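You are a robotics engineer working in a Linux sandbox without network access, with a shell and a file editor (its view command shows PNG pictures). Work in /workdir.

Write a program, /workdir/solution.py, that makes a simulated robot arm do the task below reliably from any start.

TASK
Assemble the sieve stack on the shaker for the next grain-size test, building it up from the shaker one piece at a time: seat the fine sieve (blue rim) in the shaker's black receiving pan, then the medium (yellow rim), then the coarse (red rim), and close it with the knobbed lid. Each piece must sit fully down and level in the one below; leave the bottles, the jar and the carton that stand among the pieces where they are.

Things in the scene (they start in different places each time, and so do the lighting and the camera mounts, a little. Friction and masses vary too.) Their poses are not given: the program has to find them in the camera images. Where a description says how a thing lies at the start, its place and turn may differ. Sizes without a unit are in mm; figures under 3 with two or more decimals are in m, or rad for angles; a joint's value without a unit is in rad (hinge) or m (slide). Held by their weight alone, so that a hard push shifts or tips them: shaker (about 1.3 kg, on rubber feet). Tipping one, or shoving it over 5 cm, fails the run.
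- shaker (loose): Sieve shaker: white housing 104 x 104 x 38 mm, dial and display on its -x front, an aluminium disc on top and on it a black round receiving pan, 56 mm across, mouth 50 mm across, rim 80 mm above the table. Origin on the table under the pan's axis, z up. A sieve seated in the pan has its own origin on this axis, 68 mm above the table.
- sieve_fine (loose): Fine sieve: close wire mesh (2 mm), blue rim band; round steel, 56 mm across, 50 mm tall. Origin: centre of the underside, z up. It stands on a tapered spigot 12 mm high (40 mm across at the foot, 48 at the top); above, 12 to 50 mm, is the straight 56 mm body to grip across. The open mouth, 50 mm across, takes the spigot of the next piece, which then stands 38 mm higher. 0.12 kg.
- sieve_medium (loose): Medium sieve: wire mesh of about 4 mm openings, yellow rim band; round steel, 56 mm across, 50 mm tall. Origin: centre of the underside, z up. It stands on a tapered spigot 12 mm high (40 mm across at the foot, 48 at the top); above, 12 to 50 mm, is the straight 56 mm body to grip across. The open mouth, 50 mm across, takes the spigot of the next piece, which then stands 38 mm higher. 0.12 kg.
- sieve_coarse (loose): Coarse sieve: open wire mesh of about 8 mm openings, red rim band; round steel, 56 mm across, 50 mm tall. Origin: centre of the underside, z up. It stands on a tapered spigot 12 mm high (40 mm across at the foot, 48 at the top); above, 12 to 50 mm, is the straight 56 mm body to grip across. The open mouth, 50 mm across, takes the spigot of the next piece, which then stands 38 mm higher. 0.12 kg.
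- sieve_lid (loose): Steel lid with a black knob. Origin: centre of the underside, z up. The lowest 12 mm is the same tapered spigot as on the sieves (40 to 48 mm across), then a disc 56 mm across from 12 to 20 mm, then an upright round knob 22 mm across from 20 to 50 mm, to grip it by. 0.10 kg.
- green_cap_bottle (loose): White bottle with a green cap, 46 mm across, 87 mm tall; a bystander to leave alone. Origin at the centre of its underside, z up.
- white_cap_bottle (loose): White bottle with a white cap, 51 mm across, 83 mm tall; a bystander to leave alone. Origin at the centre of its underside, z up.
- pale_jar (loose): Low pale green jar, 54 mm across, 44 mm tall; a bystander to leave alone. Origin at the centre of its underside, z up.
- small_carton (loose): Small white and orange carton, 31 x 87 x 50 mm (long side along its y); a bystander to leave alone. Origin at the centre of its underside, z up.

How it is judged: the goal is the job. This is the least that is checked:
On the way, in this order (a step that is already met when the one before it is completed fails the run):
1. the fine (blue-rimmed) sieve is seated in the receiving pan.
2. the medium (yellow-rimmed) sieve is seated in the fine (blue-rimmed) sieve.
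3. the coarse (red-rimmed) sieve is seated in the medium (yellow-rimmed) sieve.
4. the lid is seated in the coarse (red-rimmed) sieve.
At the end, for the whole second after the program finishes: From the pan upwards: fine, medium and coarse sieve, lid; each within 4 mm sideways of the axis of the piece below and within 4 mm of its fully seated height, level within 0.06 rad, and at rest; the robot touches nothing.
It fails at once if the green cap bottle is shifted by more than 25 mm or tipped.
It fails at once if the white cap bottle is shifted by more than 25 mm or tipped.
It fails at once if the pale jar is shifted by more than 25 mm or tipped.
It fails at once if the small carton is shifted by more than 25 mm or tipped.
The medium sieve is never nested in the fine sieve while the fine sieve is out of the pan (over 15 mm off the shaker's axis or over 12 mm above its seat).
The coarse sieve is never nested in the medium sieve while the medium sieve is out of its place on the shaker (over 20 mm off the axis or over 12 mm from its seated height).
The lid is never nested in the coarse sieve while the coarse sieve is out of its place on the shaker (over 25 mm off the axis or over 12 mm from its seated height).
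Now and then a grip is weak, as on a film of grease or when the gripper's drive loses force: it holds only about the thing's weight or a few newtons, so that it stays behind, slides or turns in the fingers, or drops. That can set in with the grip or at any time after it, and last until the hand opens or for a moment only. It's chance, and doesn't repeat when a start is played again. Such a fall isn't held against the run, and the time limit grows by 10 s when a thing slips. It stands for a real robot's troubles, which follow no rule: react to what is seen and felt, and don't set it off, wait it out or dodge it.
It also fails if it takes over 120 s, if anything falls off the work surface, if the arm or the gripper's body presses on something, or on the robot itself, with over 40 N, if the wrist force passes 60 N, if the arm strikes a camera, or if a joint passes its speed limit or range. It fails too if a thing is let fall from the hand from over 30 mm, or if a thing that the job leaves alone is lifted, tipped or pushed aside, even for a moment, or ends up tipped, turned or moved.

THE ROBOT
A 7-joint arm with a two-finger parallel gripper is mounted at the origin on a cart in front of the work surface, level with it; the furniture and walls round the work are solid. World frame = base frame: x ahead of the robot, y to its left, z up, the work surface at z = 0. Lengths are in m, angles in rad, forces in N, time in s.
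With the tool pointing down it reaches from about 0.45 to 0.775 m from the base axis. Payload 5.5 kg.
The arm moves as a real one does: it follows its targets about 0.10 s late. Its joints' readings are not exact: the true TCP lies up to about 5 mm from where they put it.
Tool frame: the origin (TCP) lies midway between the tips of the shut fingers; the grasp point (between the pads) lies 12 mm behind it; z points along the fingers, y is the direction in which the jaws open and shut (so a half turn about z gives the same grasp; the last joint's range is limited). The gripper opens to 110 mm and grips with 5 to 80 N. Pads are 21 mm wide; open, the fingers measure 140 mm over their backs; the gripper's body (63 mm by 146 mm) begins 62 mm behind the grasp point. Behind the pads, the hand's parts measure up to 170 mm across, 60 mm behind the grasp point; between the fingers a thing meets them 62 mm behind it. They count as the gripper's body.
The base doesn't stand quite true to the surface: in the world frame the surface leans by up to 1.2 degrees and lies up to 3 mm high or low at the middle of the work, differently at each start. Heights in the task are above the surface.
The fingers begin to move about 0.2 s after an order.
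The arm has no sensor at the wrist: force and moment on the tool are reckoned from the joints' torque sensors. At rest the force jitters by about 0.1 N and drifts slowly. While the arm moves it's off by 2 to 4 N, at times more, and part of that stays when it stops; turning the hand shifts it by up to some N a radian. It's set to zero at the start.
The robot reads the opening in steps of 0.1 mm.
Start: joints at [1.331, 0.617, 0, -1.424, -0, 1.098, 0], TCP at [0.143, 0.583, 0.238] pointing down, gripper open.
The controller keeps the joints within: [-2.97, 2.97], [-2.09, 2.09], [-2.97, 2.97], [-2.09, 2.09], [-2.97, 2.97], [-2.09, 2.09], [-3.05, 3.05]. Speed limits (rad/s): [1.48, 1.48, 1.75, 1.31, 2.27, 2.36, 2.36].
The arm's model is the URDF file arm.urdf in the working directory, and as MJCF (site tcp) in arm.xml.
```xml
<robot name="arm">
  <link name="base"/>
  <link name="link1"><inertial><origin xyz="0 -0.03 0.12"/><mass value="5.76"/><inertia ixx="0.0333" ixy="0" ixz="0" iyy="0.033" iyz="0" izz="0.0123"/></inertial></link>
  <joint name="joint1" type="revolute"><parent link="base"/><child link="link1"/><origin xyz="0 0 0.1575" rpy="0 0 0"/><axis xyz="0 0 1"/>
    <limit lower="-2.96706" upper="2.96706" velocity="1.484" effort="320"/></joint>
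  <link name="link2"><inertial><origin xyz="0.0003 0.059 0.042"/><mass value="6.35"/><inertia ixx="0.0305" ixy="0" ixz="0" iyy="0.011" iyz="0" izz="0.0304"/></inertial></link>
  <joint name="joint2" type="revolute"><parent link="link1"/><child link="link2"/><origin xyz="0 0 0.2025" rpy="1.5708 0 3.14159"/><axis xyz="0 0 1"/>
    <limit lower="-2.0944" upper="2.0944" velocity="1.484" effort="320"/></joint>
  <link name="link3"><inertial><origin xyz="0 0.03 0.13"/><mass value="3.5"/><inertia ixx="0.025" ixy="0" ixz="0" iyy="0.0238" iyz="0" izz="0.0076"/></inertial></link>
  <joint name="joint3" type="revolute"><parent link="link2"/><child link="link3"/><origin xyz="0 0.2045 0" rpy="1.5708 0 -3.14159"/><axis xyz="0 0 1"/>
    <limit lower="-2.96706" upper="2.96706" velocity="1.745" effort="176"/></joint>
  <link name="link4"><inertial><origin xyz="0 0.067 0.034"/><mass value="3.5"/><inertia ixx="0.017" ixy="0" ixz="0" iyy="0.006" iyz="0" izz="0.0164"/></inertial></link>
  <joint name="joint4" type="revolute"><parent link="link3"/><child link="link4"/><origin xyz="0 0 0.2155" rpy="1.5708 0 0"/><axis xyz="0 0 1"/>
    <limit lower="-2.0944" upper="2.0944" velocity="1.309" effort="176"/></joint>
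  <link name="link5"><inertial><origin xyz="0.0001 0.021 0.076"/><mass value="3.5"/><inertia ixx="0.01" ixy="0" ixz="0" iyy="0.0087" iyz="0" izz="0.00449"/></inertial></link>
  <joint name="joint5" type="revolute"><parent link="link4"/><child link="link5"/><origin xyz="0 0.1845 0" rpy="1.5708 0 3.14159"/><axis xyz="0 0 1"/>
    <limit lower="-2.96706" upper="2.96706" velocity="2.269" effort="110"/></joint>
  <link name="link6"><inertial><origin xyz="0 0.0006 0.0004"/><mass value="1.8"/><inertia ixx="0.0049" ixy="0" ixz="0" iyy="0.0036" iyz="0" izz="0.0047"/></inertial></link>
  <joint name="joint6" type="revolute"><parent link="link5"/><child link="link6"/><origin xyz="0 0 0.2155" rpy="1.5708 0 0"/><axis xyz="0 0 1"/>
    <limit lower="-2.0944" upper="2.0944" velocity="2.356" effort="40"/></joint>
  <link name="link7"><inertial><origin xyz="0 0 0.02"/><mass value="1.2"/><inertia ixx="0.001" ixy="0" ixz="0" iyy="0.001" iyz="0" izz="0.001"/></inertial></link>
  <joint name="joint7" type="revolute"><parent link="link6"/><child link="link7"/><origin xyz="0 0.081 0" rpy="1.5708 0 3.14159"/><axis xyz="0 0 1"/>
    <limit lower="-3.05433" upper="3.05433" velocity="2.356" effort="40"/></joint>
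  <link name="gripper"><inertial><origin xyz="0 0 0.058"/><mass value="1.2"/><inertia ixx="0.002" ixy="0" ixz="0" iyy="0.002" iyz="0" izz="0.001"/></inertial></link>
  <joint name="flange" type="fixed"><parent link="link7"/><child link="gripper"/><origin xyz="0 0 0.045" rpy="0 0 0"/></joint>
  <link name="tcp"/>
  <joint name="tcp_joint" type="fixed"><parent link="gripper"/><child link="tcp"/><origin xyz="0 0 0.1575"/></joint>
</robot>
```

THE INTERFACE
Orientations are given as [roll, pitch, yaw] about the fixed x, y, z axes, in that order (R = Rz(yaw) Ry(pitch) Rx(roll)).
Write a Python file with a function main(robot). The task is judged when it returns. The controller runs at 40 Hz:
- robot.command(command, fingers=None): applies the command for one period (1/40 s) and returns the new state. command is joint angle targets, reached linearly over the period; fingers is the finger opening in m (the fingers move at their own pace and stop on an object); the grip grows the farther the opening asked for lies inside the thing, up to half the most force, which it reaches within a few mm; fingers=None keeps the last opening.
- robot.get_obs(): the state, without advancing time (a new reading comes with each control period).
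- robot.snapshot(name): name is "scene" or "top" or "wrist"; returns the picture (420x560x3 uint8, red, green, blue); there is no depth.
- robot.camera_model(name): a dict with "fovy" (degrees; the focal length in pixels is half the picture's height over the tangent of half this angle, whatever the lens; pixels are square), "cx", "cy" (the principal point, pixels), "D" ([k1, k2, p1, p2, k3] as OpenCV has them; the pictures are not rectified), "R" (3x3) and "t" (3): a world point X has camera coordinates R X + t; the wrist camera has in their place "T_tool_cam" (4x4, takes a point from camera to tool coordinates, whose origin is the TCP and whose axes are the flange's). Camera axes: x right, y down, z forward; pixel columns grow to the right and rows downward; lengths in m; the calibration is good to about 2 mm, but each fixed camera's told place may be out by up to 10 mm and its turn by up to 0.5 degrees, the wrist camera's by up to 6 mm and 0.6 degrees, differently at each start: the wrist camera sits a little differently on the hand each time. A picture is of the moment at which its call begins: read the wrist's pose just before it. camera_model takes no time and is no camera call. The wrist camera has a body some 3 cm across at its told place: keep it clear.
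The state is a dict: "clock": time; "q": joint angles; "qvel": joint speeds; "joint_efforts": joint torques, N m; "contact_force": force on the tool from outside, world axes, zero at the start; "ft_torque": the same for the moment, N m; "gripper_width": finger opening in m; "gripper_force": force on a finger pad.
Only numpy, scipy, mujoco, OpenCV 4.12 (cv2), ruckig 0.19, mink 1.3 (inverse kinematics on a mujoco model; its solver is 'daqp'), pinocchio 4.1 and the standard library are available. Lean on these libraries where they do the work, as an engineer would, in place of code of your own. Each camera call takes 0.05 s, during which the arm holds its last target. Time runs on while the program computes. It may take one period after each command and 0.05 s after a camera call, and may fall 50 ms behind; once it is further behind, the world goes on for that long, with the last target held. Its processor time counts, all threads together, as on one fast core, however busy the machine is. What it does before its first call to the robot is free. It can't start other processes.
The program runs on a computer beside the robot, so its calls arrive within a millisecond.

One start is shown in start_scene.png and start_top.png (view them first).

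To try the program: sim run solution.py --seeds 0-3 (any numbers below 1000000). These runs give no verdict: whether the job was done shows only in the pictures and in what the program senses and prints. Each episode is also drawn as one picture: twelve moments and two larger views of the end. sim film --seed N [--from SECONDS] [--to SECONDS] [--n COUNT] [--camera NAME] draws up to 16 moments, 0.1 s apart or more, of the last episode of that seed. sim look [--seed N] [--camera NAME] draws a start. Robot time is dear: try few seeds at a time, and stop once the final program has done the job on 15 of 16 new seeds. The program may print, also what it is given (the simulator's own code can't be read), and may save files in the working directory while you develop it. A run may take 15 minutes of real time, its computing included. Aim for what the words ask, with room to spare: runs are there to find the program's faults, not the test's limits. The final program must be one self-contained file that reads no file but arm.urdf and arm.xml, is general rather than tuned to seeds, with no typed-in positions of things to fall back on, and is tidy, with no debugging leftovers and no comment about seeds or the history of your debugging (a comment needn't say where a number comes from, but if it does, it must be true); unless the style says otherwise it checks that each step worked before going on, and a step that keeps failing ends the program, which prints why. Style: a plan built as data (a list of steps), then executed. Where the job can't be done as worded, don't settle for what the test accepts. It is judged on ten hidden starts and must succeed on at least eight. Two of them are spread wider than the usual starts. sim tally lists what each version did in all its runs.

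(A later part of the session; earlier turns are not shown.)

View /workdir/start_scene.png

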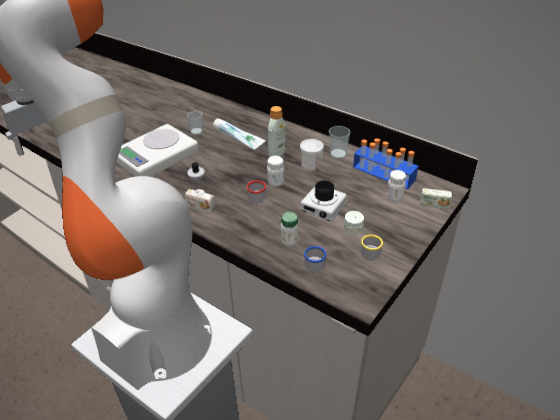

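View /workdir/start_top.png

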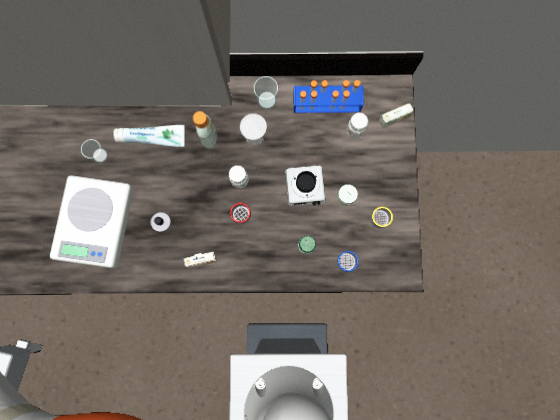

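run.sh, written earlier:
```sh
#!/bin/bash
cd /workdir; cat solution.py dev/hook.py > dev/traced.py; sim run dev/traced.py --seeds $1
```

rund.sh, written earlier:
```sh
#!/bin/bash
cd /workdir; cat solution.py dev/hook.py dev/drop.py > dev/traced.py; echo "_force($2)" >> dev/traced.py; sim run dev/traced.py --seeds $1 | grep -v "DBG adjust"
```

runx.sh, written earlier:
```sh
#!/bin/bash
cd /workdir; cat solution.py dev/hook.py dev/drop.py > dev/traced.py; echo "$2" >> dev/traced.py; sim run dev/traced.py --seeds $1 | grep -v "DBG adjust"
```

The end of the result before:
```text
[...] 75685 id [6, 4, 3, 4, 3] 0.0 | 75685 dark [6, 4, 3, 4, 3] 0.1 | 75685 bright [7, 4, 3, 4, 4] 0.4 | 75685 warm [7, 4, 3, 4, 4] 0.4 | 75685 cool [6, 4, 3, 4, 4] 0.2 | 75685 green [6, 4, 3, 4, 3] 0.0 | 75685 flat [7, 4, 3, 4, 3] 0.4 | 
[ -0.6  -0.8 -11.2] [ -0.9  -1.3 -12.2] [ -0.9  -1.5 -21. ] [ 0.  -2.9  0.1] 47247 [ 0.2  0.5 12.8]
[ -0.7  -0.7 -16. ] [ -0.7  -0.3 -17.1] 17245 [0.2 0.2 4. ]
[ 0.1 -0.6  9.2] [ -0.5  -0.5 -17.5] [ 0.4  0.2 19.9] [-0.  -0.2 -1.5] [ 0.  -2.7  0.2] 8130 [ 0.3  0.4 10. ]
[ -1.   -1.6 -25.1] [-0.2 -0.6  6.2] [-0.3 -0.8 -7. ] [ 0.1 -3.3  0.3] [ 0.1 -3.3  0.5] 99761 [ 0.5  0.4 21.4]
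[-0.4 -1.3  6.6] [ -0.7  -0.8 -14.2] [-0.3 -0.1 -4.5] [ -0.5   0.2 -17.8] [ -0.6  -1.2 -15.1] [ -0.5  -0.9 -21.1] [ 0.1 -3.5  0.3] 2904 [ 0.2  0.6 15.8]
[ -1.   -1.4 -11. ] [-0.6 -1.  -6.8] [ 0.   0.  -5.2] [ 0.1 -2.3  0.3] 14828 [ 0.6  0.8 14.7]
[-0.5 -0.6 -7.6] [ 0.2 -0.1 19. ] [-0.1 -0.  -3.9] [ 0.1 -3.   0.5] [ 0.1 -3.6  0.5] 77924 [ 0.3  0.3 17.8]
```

```bash
cd /workdir; python3 - <<'E'
from dev.ed import *
rep("For each thing on bare bench that bears the part's colour: its pixels and the coloured ones.","For each thing on bare bench with the part's colour: all its pixels, and the coloured.")
rep("rays.min(0))) for camera, rays in looks]","rays.min(0)))\n              for camera, rays in looks]")
rep("0.004) for a in np.arange(4) * np.pi / 2]","0.004)\n            for a in np.arange(4) * np.pi / 2]")
rep("            size = cv2.minEnclosingCircle(pixels.astype(np.float32))[1] * distance / self.wrist.K[0, 0]","            _, radius = cv2.minEnclosingCircle(pixels.astype(np.float32))\n            size = radius * distance / self.wrist.K[0, 0]")
rep("/ distance, self.usable(axis","/ distance,\n                          self.usable(axis")
rep("(0, 0.12, -0.3), (1.5","(0, 0.12, -0.3),\n                                   (1.5")
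rep("# clears the stack even if the piece slides to the fingertips","# clears the stack even if slid to the fingertips")
rep("self.best_heading(seat + part.grip_height * UP, part.grip_width + JAW_ROOM, self.stack[-1])","self.best_heading(seat + part.grip_height * UP, part.grip_width + JAW_ROOM,\n                                    self.stack[-1])")
rep("touched = arm.feel_down(above(0.003), 0.014, 3.0) or arm.feel_down(above(-0.005), 0.005, 2.5)","touched = (arm.feel_down(above(0.003), 0.014, 3.0)\n                   or arm.feel_down(above(-0.005), 0.005, 2.5))")
rep("Set the held piece back where it stood, or on the nearest bare bench; False if it fell.","Set the held piece back, or on the nearest bare bench; False if it fell on the way.")
rep('''        for side in ((0, 0), (0.015, 0.04), (0.015, -0.04)):
            over = position + side[0] * direction(heading) + side[1] * direction(heading + np.pi / 2)''','''        for ahead, aside in ((0, 0), (0.015, 0.04), (0.015, -0.04)):
            over = position + ahead * direction(heading) + aside * direction(heading + np.pi / 2)''')
rep("swing it nearly upright and let it rock onto its foot on the bench.","swing it (nearly) upright and let it rock onto its foot.")
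rep('''                        yield release, spot - fallen.grip * np.sin(left) * direction(fallen.heading + turn)''','''                        top_end = direction(fallen.heading + turn)
                        yield release, spot - fallen.grip * np.sin(left) * top_end''')
rep("points)       # with the piece hanging below","points)     # the piece hangs below")
save()
s=open('dev/hook.py').read()
s=s.replace('''    try: _main(R())
''','''    try:
        _main(R())
        j = jobs[0]; j.arm.move(at_height(j.arm.pose, .26)); j.arm.move(pose((.45,.3,.26),j.arm.pose[3]*.5+.3)); j.arm.move(pose((.143,.583,.26),1.3)); j.arm.settle()
        rec["end"] = [robot.snapshot("top"), robot.snapshot("scene")]
''')
open('dev/hook.py','w').write(s)
E
awk 'length>100' solution.py; dev/run.sh 27,22,14 | grep -v drawn; dev/rund.sh 4 '[(0,"low",1.0,0.1),(1,"last",0.08,0.1),(3,"last",0.08,0.1)]'
```

```text
seed 27: ran (90.51 s, 0.98 s of it while the program computed)
  peaks (forces smoothed over 0.04 s; joint_speed as a share of its limit): {'wrist_N': 7.51, 'joint_speed': 0.8}
  printed:
      30.0 s  could not carry the fine sieve over the stack: the grip gave way
      47.4 s  the fine sieve is seated, 0.3 mm off the axis below
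      60.5 s  the medium sieve is seated, 0.4 mm off the axis below
      72.5 s  the coarse sieve is seated, 0.4 mm off the axis below
      86.6 s  the lid is seated, 0.2 mm off the axis below
      86.6 s  the stack is complete
    rec 42614
    WEAK at 29.98 after 3.48 [23.4, 14.1, 13.3, 13.2, 13.2, 13.2, 13.2, 13.2, 13.2, 13.2, 13.2, 13.2] [54.5, 54.6, 54.6, 54.6, 54.6, 54.6]
seed 22: ran (82.7 s, 0.82 s of it while the program computed)
  peaks (forces smoothed over 0.04 s; joint_speed as a share of its limit): {'wrist_N': 9.02, 'joint_speed': 0.8}
  printed:
      35.3 s  the fine sieve is seated, 0.1 mm off the axis below
      39.2 s  could not carry the medium sieve over the stack: the grip gave way
      49.9 s  the medium sieve is seated, 0.2 mm off the axis below
      63.0 s  the coarse sieve is seated, 0.2 mm off the axis below
      77.9 s  the lid is seated, 0.3 mm off the axis below
      77.9 s  the stack is complete
    rec 94640
    WEAK at 39.25 after 0.17 [23.3, 13.9, 13.1, 13.0, 13.0, 13.0, 13.0, 13.0, 0.0, 0.0, 0.0, 0.0] [54.5, 54.6, 54.6, 54.6, 61.8, 67.3]
seed 14: ran (79.63 s, 0.66 s of it while the program computed)
  peaks (forces smoothed over 0.04 s; joint_speed as a share of its limit): {'wrist_N': 9.92, 'joint_speed': 0.79}
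  printed:
      25.5 s  could not carry the fine sieve over the stack: the grip gave way
      37.0 s  the fine sieve is seated, 0.1 mm off the axis below
      51.3 s  the medium sieve is seated, 0.2 mm off the axis below
      62.4 s  the coarse sieve is seated, 0.1 mm off the axis below
      75.7 s  the lid is seated, 0.4 mm off the axis below
      75.7 s  the stack is complete
    rec 97637
    WEAK at 25.48 after 0.2 [16.9, 7.1, 6.4, 6.3, 6.3, 6.3, 6.3, 6.3, 0.0, 0.0, 0.0, 0.0] [54.5, 54.6, 54.6, 54.6, 61.9, 67.3]
3 run
seed 4: ran (101.21 s, 0.86 s of it while the program computed)
  peaks (forces smoothed over 0.04 s; joint_speed as a share of its limit): {'wrist_N': 18.84, 'joint_speed': 0.8}
  printed:
    
    FORCED (0, 'low', 1.0, 0.1) 28.23 [ 0.588 -0.224  0.05   1.742  0.     0.   ]
      28.8 s  could not carry the fine sieve over the stack: the grip gave way
      43.8 s  the fine sieve is seated, 0.2 mm off the axis below
    
    FORCED (1, 'last', 0.08, 0.1) 49.56 [0.449 0.166 0.172 1.264 0.    0.   ]
      50.1 s  could not lower the medium sieve into its seat: the medium sieve is not to be seen in the fingers
      51.9 s  the medium sieve tops the stack
      65.6 s  the coarse sieve is seated, 0.2 mm off the axis below
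    
    FORCED (3, 'last', 0.08, 0.1) 73.13 [0.442 0.118 0.25  0.382 0.    0.   ]
      73.5 s  could not lower the lid into its seat: the lid has dropped
      76.9 s  standing the lid up
      97.2 s  the lid is seated, 0.1 mm off the axis below
      97.2 s  the stack is complete
    rec 31831
    WEAK at 28.46 after 0.1 [0.0, 0.0, 0.0, 0.0, 0.0, 0.0, 0.0, 0.0, 0.0, 0.0, 0.0, 0.0] [55.9, 54.7, 47.1, 46.1, 46.0, 46.0]
    WEAK at 49.78 after 0.07 [0.0, 0.0, 0.0, 0.0, 0.0, 0.0, 0.0, 0.0, 0.0, 0.0, 0.0, 0.0] [55.9, 57.8, 47.8, 46.2, 46.0, 46.0]
    WEAK at 73.36 after 0.08 [0.0, 0.0, 0.0, 0.0, 0.0, 0.0, 0.0, 0.0, 0.0, 0.0, 0.0, 0.0] [22.5, 23.8, 13.8, 12.3, 12.1, 12.1]
seed 4 drawn, picture: /workdir/pics/film_39_4.png
1 run
```

```bash
cd /workdir; python3 -c "
from dev.rp import *
ims=[]
for k in (42614,94640,97637,31831):
  r=load(k);a=r['snap'][0][2];b=r['end'][0];c=np.s_[80:310,110:450]
  ims+=[a[c],b[c],np.clip(cv2.absdiff(a,b).astype(int)*2,0,255).astype(np.uint8)[c],r['end'][1][90:320,130:470]]
montage(ims,4,1.4)"
```

View /workdir/dev/m.png

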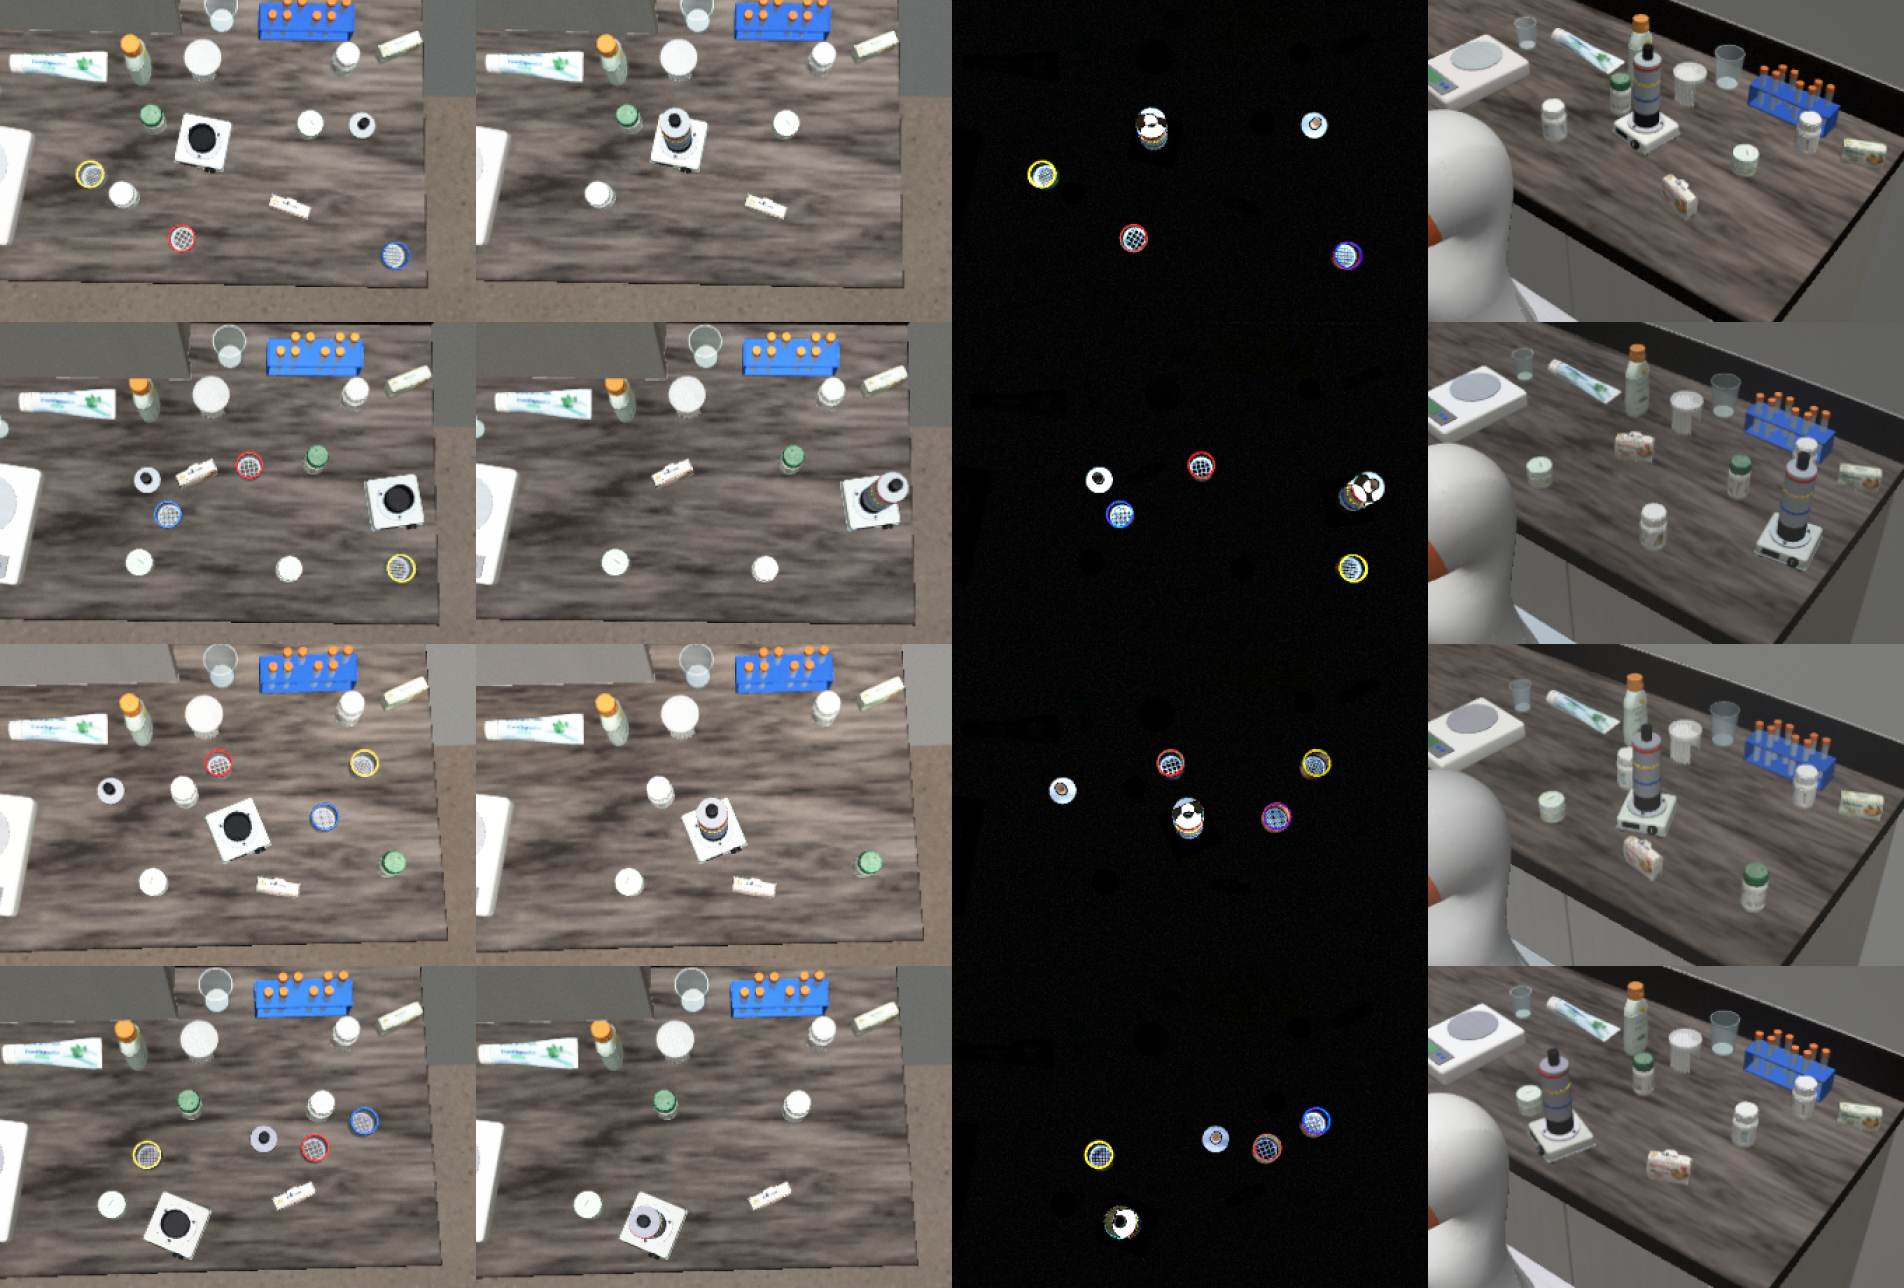

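```bash
cd /workdir; grep -nE "DBG|DEBUG|seed [0-9]" solution.py; sim run solution.py --seeds 1000-1007
```

```text
seed 1000: ran (78.47 s, 0.62 s of it while the program computed)
  peaks (forces smoothed over 0.04 s; joint_speed as a share of its limit): {'wrist_N': 9.96, 'joint_speed': 0.8}
  printed:
      33.7 s  the fine sieve is seated, 0.2 mm off the axis below
      45.8 s  the medium sieve is seated, 0.3 mm off the axis below
      58.8 s  the coarse sieve is seated, 0.1 mm off the axis below
      63.3 s  could not carry the lid over the stack: the grip gave way
      77.1 s  the lid is seated, 0.1 mm off the axis below
      77.1 s  the stack is complete
seed 1001: ran (79.82 s, 0.69 s of it while the program computed)
  peaks (forces smoothed over 0.04 s; joint_speed as a share of its limit): {'wrist_N': 7.53, 'joint_speed': 0.8}
  printed:
      26.2 s  could not carry the fine sieve over the stack: the grip gave way
      38.7 s  the fine sieve is seated, 0.3 mm off the axis below
      53.8 s  the medium sieve is seated, 0.3 mm off the axis below
      64.3 s  the coarse sieve is seated, 0.4 mm off the axis below
      78.5 s  the lid is seated, 0.3 mm off the axis below
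      78.5 s  the stack is complete
seed 1002: ran (74.23 s, 0.78 s of it while the program computed)
  peaks (forces smoothed over 0.04 s; joint_speed as a share of its limit): {'wrist_N': 9.65, 'joint_speed': 0.8}
  printed:
      37.1 s  the fine sieve is seated, 0.3 mm off the axis below
      49.6 s  the medium sieve is seated, 0.4 mm off the axis below
      61.9 s  the coarse sieve is seated, 0.2 mm off the axis below
      72.9 s  the lid is seated, 0.5 mm off the axis below
      72.9 s  the stack is complete
seed 1003: ran (76.95 s, 0.82 s of it while the program computed)
  peaks (forces smoothed over 0.04 s; joint_speed as a share of its limit): {'wrist_N': 9.31, 'joint_speed': 0.8}
  printed:
      36.6 s  the fine sieve is seated, 0.2 mm off the axis below
      51.6 s  the medium sieve is seated, 0.3 mm off the axis below
      64.2 s  the coarse sieve is seated, 0.4 mm off the axis below
      75.6 s  the lid is seated, 0.0 mm off the axis below
      75.6 s  the stack is complete
seed 1004: ran (75.23 s, 0.78 s of it while the program computed)
  peaks (forces smoothed over 0.04 s; joint_speed as a share of its limit): {'wrist_N': 5.73, 'joint_speed': 0.79}
  printed:
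      34.7 s  the fine sieve is seated, 0.3 mm off the axis below
      46.0 s  the medium sieve is seated, 0.5 mm off the axis below
      58.6 s  the coarse sieve is seated, 0.3 mm off the axis below
      73.9 s  the lid is seated, 0.4 mm off the axis below
      73.9 s  the stack is complete
seed 1005: ran (76.53 s, 0.81 s of it while the program computed)
  peaks (forces smoothed over 0.04 s; joint_speed as a share of its limit): {'wrist_N': 5.93, 'joint_speed': 0.8}
  printed:
      36.0 s  the fine sieve is seated, 0.4 mm off the axis below
      47.2 s  the medium sieve is seated, 0.5 mm off the axis below
      60.1 s  the coarse sieve is seated, 0.4 mm off the axis below
      75.2 s  the lid is seated, 0.4 mm off the axis below
      75.2 s  the stack is complete
seed 1006: ran (78.19 s, 0.79 s of it while the program computed)
  peaks (forces smoothed over 0.04 s; joint_speed as a share of its limit): {'wrist_N': 8.07, 'joint_speed': 0.79}
  printed:
      35.6 s  the fine sieve is seated, 0.2 mm off the axis below
      47.7 s  the medium sieve is seated, 0.5 mm off the axis below
      61.6 s  the coarse sieve is seated, 0.4 mm off the axis below
      76.8 s  the lid is seated, 0.4 mm off the axis below
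      76.8 s  the stack is complete
seed 1007: ran (87.06 s, 0.76 s of it while the program computed)
  peaks (forces smoothed over 0.04 s; joint_speed as a share of its limit): {'wrist_N': 7.74, 'joint_speed': 0.79}
  printed:
      29.2 s  could not carry the fine sieve over the stack: the grip gave way
      46.0 s  the fine sieve is seated, 0.1 mm off the axis below
      58.8 s  the medium sieve is seated, 0.2 mm off the axis below
      71.4 s  the coarse sieve is seated, 0.2 mm off the axis below
      85.7 s  the lid is seated, 0.2 mm off the axis below
      85.7 s  the stack is complete
seed 1000 drawn, picture: /workdir/pics/film_47_1000.png
seed 1001 drawn, picture: /workdir/pics/film_47_1001.png
seed 1002 drawn, picture: /workdir/pics/film_47_1002.png
seed 1003 drawn, picture: /workdir/pics/film_47_1003.png
seed 1004 drawn, picture: /workdir/pics/film_47_1004.png
seed 1005 drawn, picture: /workdir/pics/film_47_1005.png
seed 1006 drawn, picture: /workdir/pics/film_47_1006.png
seed 1007 drawn, picture: /workdir/pics/film_47_1007.png
8 run
```

```bash
cd /workdir; ls -l solution.py; sim tally solution.py; ls pics | grep -E "_10(0|1)[0-9]"
```

```text
-rw-r--r-- 1 agent agent 57708 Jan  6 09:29 solution.py
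versions 1-13: 26 runs
version 14, dev/traced.py: 1 runs, on seeds 12; peak wrist force 4 N, highest fall 123 mm, largest shift of a thing to be left alone 0 mm
version 15, dev/traced.py: 1 runs, on seeds 10; peak wrist force 4 N, highest fall 5 mm, largest shift of a thing to be left alone 0 mm
version 16, dev/traced.py: 1 runs, on seeds 10; peak wrist force 12 N, highest fall 10 mm, largest shift of a thing to be left alone 0 mm
version 17, dev/traced.py: 1 runs, on seeds 7; peak wrist force 10 N, highest fall 739 mm, largest shift of a thing to be left alone 0 mm
version 18, dev/traced.py: 1 runs, on seeds 3; peak wrist force 8 N, highest fall 16 mm, largest shift of a thing to be left alone 0 mm
version 19, dev/traced.py: 1 runs, on seeds 23; peak wrist force 15 N, highest fall 11 mm, largest shift of a thing to be left alone 15 mm
version 20, dev/traced.py: 1 runs, on seeds 3; peak wrist force 13 N, highest fall 16 mm, largest shift of a thing to be left alone 0 mm
version 21, dev/traced.py: 1 runs, on seeds 23; peak wrist force 66 N, highest fall 0 mm, largest shift of a thing to be left alone 0 mm
version 22, dev/traced.py: 1 runs, on seeds 23; peak wrist force 5 N, highest fall 5 mm, largest shift of a thing to be left alone 0 mm
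version 23, dev/traced.py: 3 runs, on seeds 14,22,27; peak wrist force 10 N, highest fall 0 mm, largest shift of a thing to be left alone 0 mm
version 24, dev/traced.py: 1 runs, on seeds 4; peak wrist force 19 N, highest fall 23 mm, largest shift of a thing to be left alone 0 mm
version 25, solution.py as it stands: 8 runs, on seeds 1000-1007; peak wrist force 10 N, highest fall 0 mm, largest shift of a thing to be left alone 0 mm
film_47_1000.png
film_47_1001.png
film_47_1002.png
film_47_1003.png
film_47_1004.png
film_47_1005.png
film_47_1006.png
film_47_1007.png
```

View /workdir/pics/film_32_23.png

```bash
cd /workdir; sim tally | head -30; sed -n '/def _tip/,$p' dev/drop.py
```

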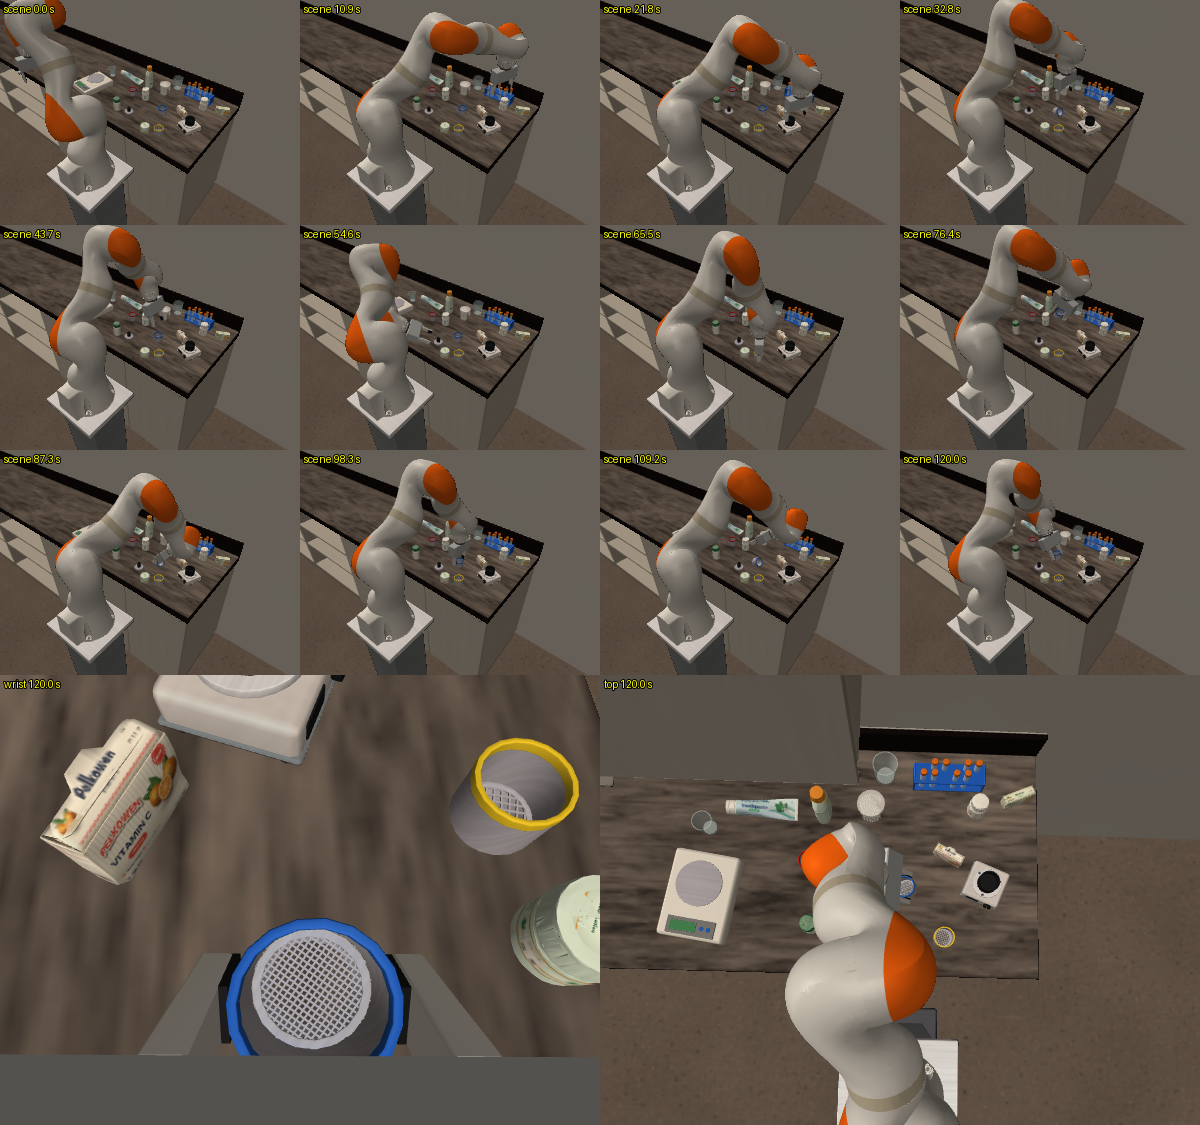

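```text
versions 1-13: 26 runs
version 14, dev/traced.py: 1 runs, on seeds 12; peak wrist force 4 N, highest fall 123 mm, largest shift of a thing to be left alone 0 mm
version 15, dev/traced.py: 1 runs, on seeds 10; peak wrist force 4 N, highest fall 5 mm, largest shift of a thing to be left alone 0 mm
version 16, dev/traced.py: 1 runs, on seeds 10; peak wrist force 12 N, highest fall 10 mm, largest shift of a thing to be left alone 0 mm
version 17, dev/traced.py: 1 runs, on seeds 7; peak wrist force 10 N, highest fall 739 mm, largest shift of a thing to be left alone 0 mm
version 18, dev/traced.py: 1 runs, on seeds 3; peak wrist force 8 N, highest fall 16 mm, largest shift of a thing to be left alone 0 mm
version 19, dev/traced.py: 1 runs, on seeds 23; peak wrist force 15 N, highest fall 11 mm, largest shift of a thing to be left alone 15 mm
version 20, dev/traced.py: 1 runs, on seeds 3; peak wrist force 13 N, highest fall 16 mm, largest shift of a thing to be left alone 0 mm
version 21, dev/traced.py: 1 runs, on seeds 23; peak wrist force 66 N, highest fall 0 mm, largest shift of a thing to be left alone 0 mm
version 22, dev/traced.py: 1 runs, on seeds 23; peak wrist force 5 N, highest fall 5 mm, largest shift of a thing to be left alone 0 mm
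version 23, dev/traced.py: 3 runs, on seeds 14,22,27; peak wrist force 10 N, highest fall 0 mm, largest shift of a thing to be left alone 0 mm
version 24, dev/traced.py: 1 runs, on seeds 4; peak wrist force 19 N, highest fall 23 mm, largest shift of a thing to be left alone 0 mm
version 25, solution.py as it stands: 8 runs, on seeds 1000-1007; peak wrist force 10 N, highest fall 0 mm, largest shift of a thing to be left alone 0 mm
def _tip(items):
    def tip(job, part):
        ang = dict((PIECES[i], a) for i, a in items)[part]; arm = job.arm
        g = job.place[part]; ob = job.obstacles(part)
        for h0 in azimuth(g) + np.array([1.5, -1.5, 1, -1, 0, 2, -2]):
            gp = pose(g + .034 * UP, h0, leaning(h0, .55))
            if ob.clear([gp], hand_points(.04)) and arm.can_follow([at_height(gp, .2), gp]): break
        else: raise GiveUp("harness")
        job.travel(pose((*g[:2], .2), h0)); arm.move(at_height(gp, .2)); job.close_on(gp, .022, .03)
        ob = job.obstacles(part); fl = ob.floor(0.14); sp = job.free_spots(part, np.array([.55, 0.]))
        arm.move(at_height(arm.pose, .2)); pts = hand_points(.08)
        for s, ang in product(sp[ob.value_at(fl, sp[:, :2]) < .03][::3], (ang, -ang)):
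            h = azimuth(s) + ang; p = pose(s + .04 * UP, h, leaning(h, -1.1 if part is LID else -0.95))
            if ob.clear([p], pts) and arm.can_follow([at_height(p, .2), p]): break
        else: raise GiveUp("harness2")
        arm.move(at_height(p, .2)); arm.move(p); arm.set_fingers(.09); arm.wait(.5); arm.move(at_height(p, .2)); arm.move(pose((*p[:2], .2), h))
        job.grip_width = None; job.recover(part); job.say("tipped")
        try: job.pick(part); job.say("picked again"); job.put_down(part)
        except (GiveUp, StepFailed) as e: job.say(f"FAILED {e}"); arm.move(at_height(arm.pose, .2))
    PLAN[2:] = [Step("tip", tip, PIECES[i]) for i, a in items]
```

```bash
cd /workdir; python3 - <<'E'
s=open('dev/drop.py').read()
a=s.index("        g = job.place[part]; ob"); b=s.index("        ob = job.obstacles(part); fl")
open('dev/drop.py','w').write(s[:a]+"        job.pick(part)\n"+s[b:].replace("s + .04 * UP","s + .05 * UP"))
E
dev/runx.sh 23 '_tip([(0,1.5)])'; sim run solution.py --seeds 1008-1015 | grep -v drawn; sim tally | tail -3
```

```text
seed 23: ran (53.78 s, 0.53 s of it while the program computed)
  peaks (forces smoothed over 0.04 s; joint_speed as a share of its limit): {'wrist_N': 4.58, 'joint_speed': 0.8}
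  printed:
      31.7 s  tipped
      33.0 s  standing the fine sieve up
      48.0 s  picked again
      49.0 s  the stack is complete
    rec 75685
seed 23 drawn, picture: /workdir/pics/film_48_23.png
1 run
seed 1008: ran (74.04 s, 0.74 s of it while the program computed)
  peaks (forces smoothed over 0.04 s; joint_speed as a share of its limit): {'wrist_N': 14.97, 'joint_speed': 0.79}
  printed:
      33.5 s  the fine sieve is seated, 0.2 mm off the axis below
      45.7 s  the medium sieve is seated, 0.3 mm off the axis below
      57.4 s  the coarse sieve is seated, 0.5 mm off the axis below
      72.7 s  the lid is seated, 0.8 mm off the axis below
      72.7 s  the stack is complete
seed 1009: ran (82.74 s, 0.59 s of it while the program computed)
  peaks (forces smoothed over 0.04 s; joint_speed as a share of its limit): {'wrist_N': 16.41, 'joint_speed': 0.79}
  printed:
      35.5 s  the fine sieve is seated, 0.1 mm off the axis below
      40.2 s  could not carry the medium sieve over the stack: the grip gave way
      53.9 s  the medium sieve is seated, 0.4 mm off the axis below
      68.1 s  the coarse sieve is seated, 0.4 mm off the axis below
      81.4 s  the lid is seated, 0.3 mm off the axis below
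      81.4 s  the stack is complete
seed 1010: ran (93.46 s, 0.71 s of it while the program computed)
  peaks (forces smoothed over 0.04 s; joint_speed as a share of its limit): {'wrist_N': 11.45, 'joint_speed': 0.79}
  printed:
      27.1 s  could not carry the fine sieve over the stack: the grip gave way
      32.3 s  could not carry the fine sieve over the stack: the grip gave way
      37.5 s  could not carry the fine sieve over the stack: the grip gave way
      51.5 s  the fine sieve is seated, 0.2 mm off the axis below
      64.3 s  the medium sieve is seated, 0.4 mm off the axis below
      78.2 s  the coarse sieve is seated, 0.2 mm off the axis below
      92.1 s  the lid is seated, 0.2 mm off the axis below
      92.1 s  the stack is complete
seed 1011: ran (87.0 s, 0.9 s of it while the program computed)
  peaks (forces smoothed over 0.04 s; joint_speed as a share of its limit): {'wrist_N': 14.91, 'joint_speed': 0.8}
  printed:
      35.1 s  the fine sieve is seated, 0.3 mm off the axis below
      39.7 s  could not carry the medium sieve over the stack: the grip gave way
      51.2 s  the medium sieve is seated, 0.2 mm off the axis below
      56.2 s  could not carry the coarse sieve over the stack: the grip gave way
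      71.2 s  the coarse sieve is seated, 0.6 mm off the axis below
      85.7 s  the lid is seated, 0.4 mm off the axis below
      85.7 s  the stack is complete
seed 1012: ran (78.08 s, 0.88 s of it while the program computed)
  peaks (forces smoothed over 0.04 s; joint_speed as a share of its limit): {'wrist_N': 11.45, 'joint_speed': 0.79}
  printed:
      27.2 s  could not carry the fine sieve over the stack: the grip gave way
      41.0 s  the fine sieve is seated, 0.1 mm off the axis below
      54.0 s  the medium sieve is seated, 0.4 mm off the axis below
      65.6 s  the coarse sieve is seated, 0.3 mm off the axis below
      76.7 s  the lid is seated, 0.2 mm off the axis below
      76.7 s  the stack is complete
seed 1013: ran (80.78 s, 0.78 s of it while the program computed)
  peaks (forces smoothed over 0.04 s; joint_speed as a share of its limit): {'wrist_N': 6.75, 'joint_speed': 0.79}
  printed:
      30.9 s  the fine sieve is seated, 0.2 mm off the axis below
      42.7 s  the medium sieve is seated, 0.3 mm off the axis below
      56.3 s  the coarse sieve is seated, 0.4 mm off the axis below
      61.9 s  could not carry the lid over the stack: the grip gave way
      79.4 s  the lid is seated, 0.2 mm off the axis below
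      79.4 s  the stack is complete
seed 1014: ran (72.93 s, 0.86 s of it while the program computed)
  peaks (forces smoothed over 0.04 s; joint_speed as a share of its limit): {'wrist_N': 8.41, 'joint_speed': 0.8}
  printed:
      34.1 s  the fine sieve is seated, 0.1 mm off the axis below
      46.6 s  the medium sieve is seated, 0.4 mm off the axis below
      60.0 s  the coarse sieve is seated, 0.3 mm off the axis below
      71.6 s  the lid is seated, 0.3 mm off the axis below
      71.6 s  the stack is complete
seed 1015: ran (86.23 s, 0.61 s of it while the program computed)
  peaks (forces smoothed over 0.04 s; joint_speed as a share of its limit): {'wrist_N': 12.56, 'joint_speed': 0.79}
  printed:
      38.5 s  the fine sieve is seated, 0.2 mm off the axis below
      50.4 s  the medium sieve is seated, 0.3 mm off the axis below
      55.2 s  could not carry the coarse sieve over the stack: the grip gave way
      69.2 s  the coarse sieve is seated, 0.3 mm off the axis below
      73.4 s  could not carry the lid over the stack: the grip gave way
      84.9 s  the lid is seated, 0.3 mm off the axis below
      84.9 s  the stack is complete
8 run
version 24, dev/traced.py: 1 runs, on seeds 4; peak wrist force 19 N, highest fall 23 mm, largest shift of a thing to be left alone 0 mm
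version 25, solution.py as it stands: 16 runs, on seeds 1000-1015; peak wrist force 16 N, highest fall 0 mm, largest shift of a thing to be left alone 0 mm
version 26, dev/traced.py: 1 runs, on seeds 23; peak wrist force 5 N, highest fall 11 mm, largest shift of a thing to be left alone 0 mm
```

```bash
cd /workdir; python3 -c "
import cv2,glob,numpy as np
ims=[]
for s in range(1000,1016):
    im=cv2.imread(glob.glob(f'pics/film_*_{s}.png')[-1])
    a=cv2.resize(im[675:1000,140:465],(240,240));b=cv2.resize(im[490:620,1010:1150],(258,240),interpolation=cv2.INTER_CUBIC)
    ims.append(cv2.putText(np.hstack([a,b]),str(s),(4,232),0,.6,(0,255,255),2))
cv2.imwrite('dev/m.png',np.vstack([np.hstack(ims[i:i+4]) for i in range(0,16,4)]))"; grep -nE "open\(|from_xml|DBG" solution.py; sim tally solution.py | grep "as it stands"
```

View /workdir/dev/m.png

```text
196:        model = mujoco.MjModel.from_xml_path("arm.xml")
version 25, solution.py as it stands: 16 runs, on seeds 1000-1015; peak wrist force 16 N, highest fall 0 mm, largest shift of a thing to be left alone 0 mm
```

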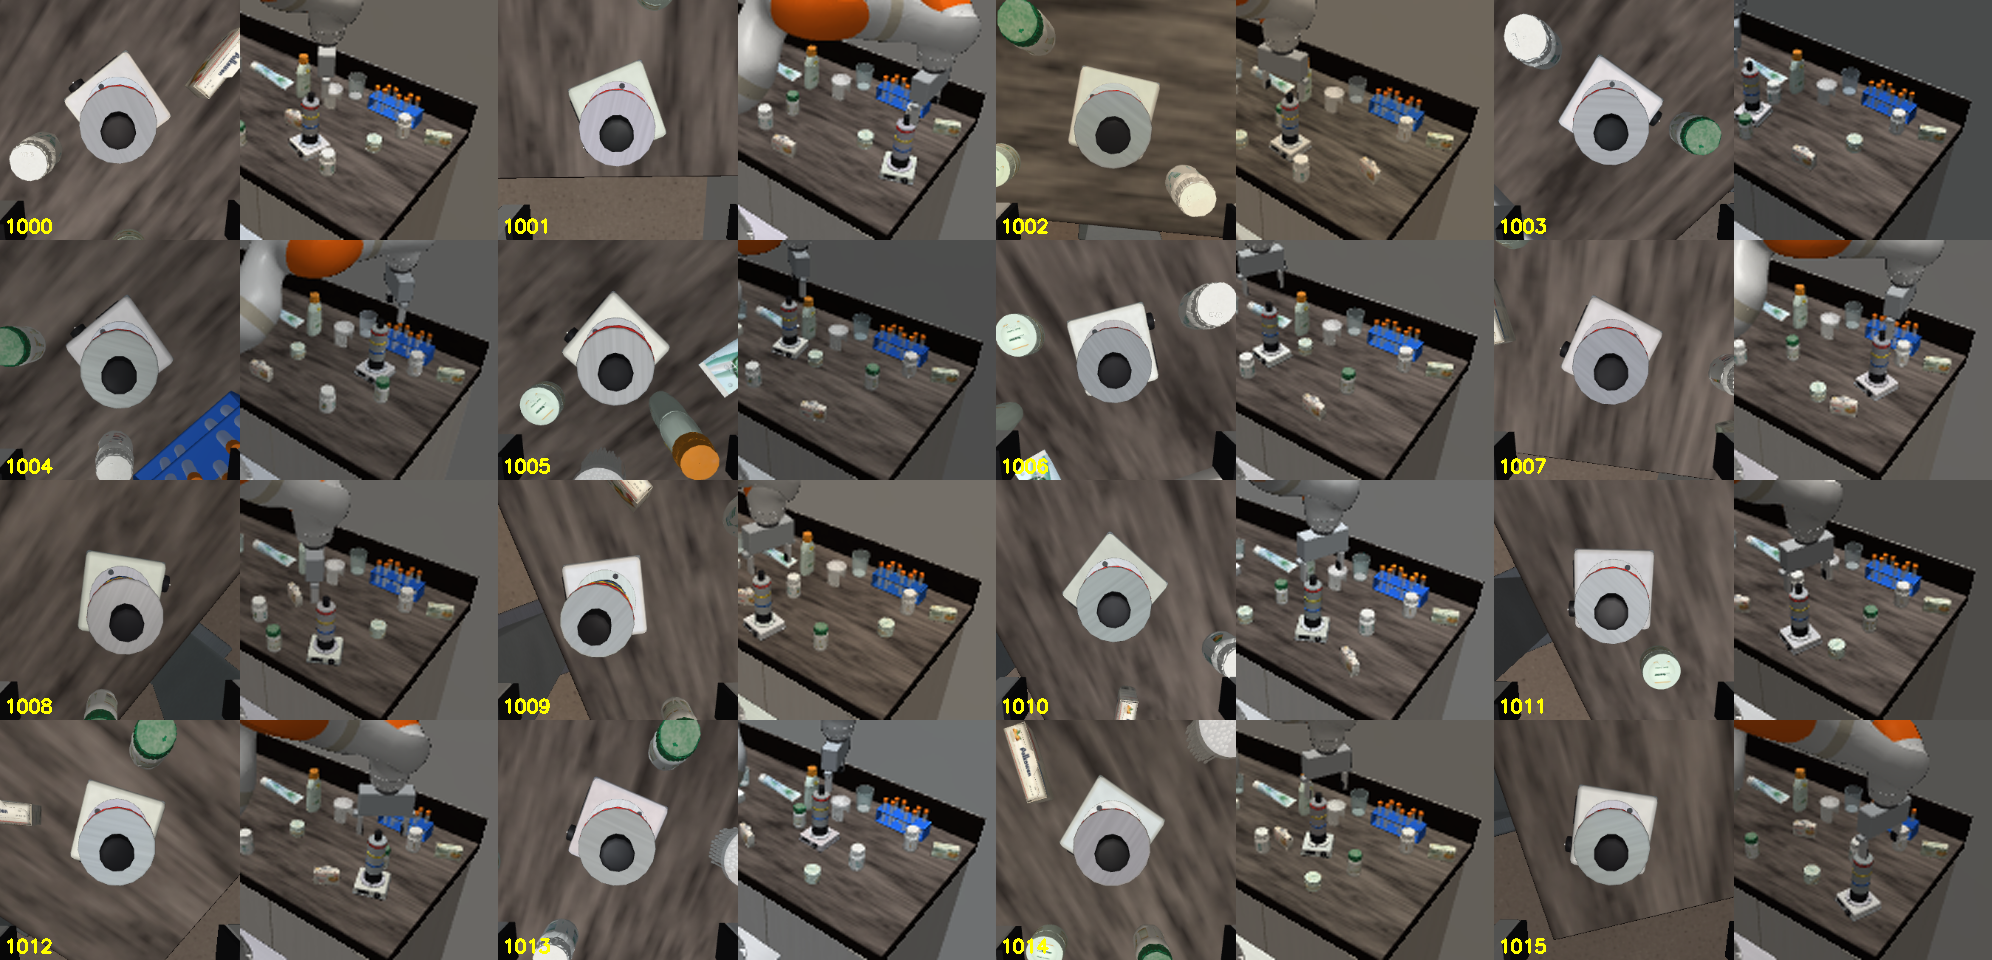

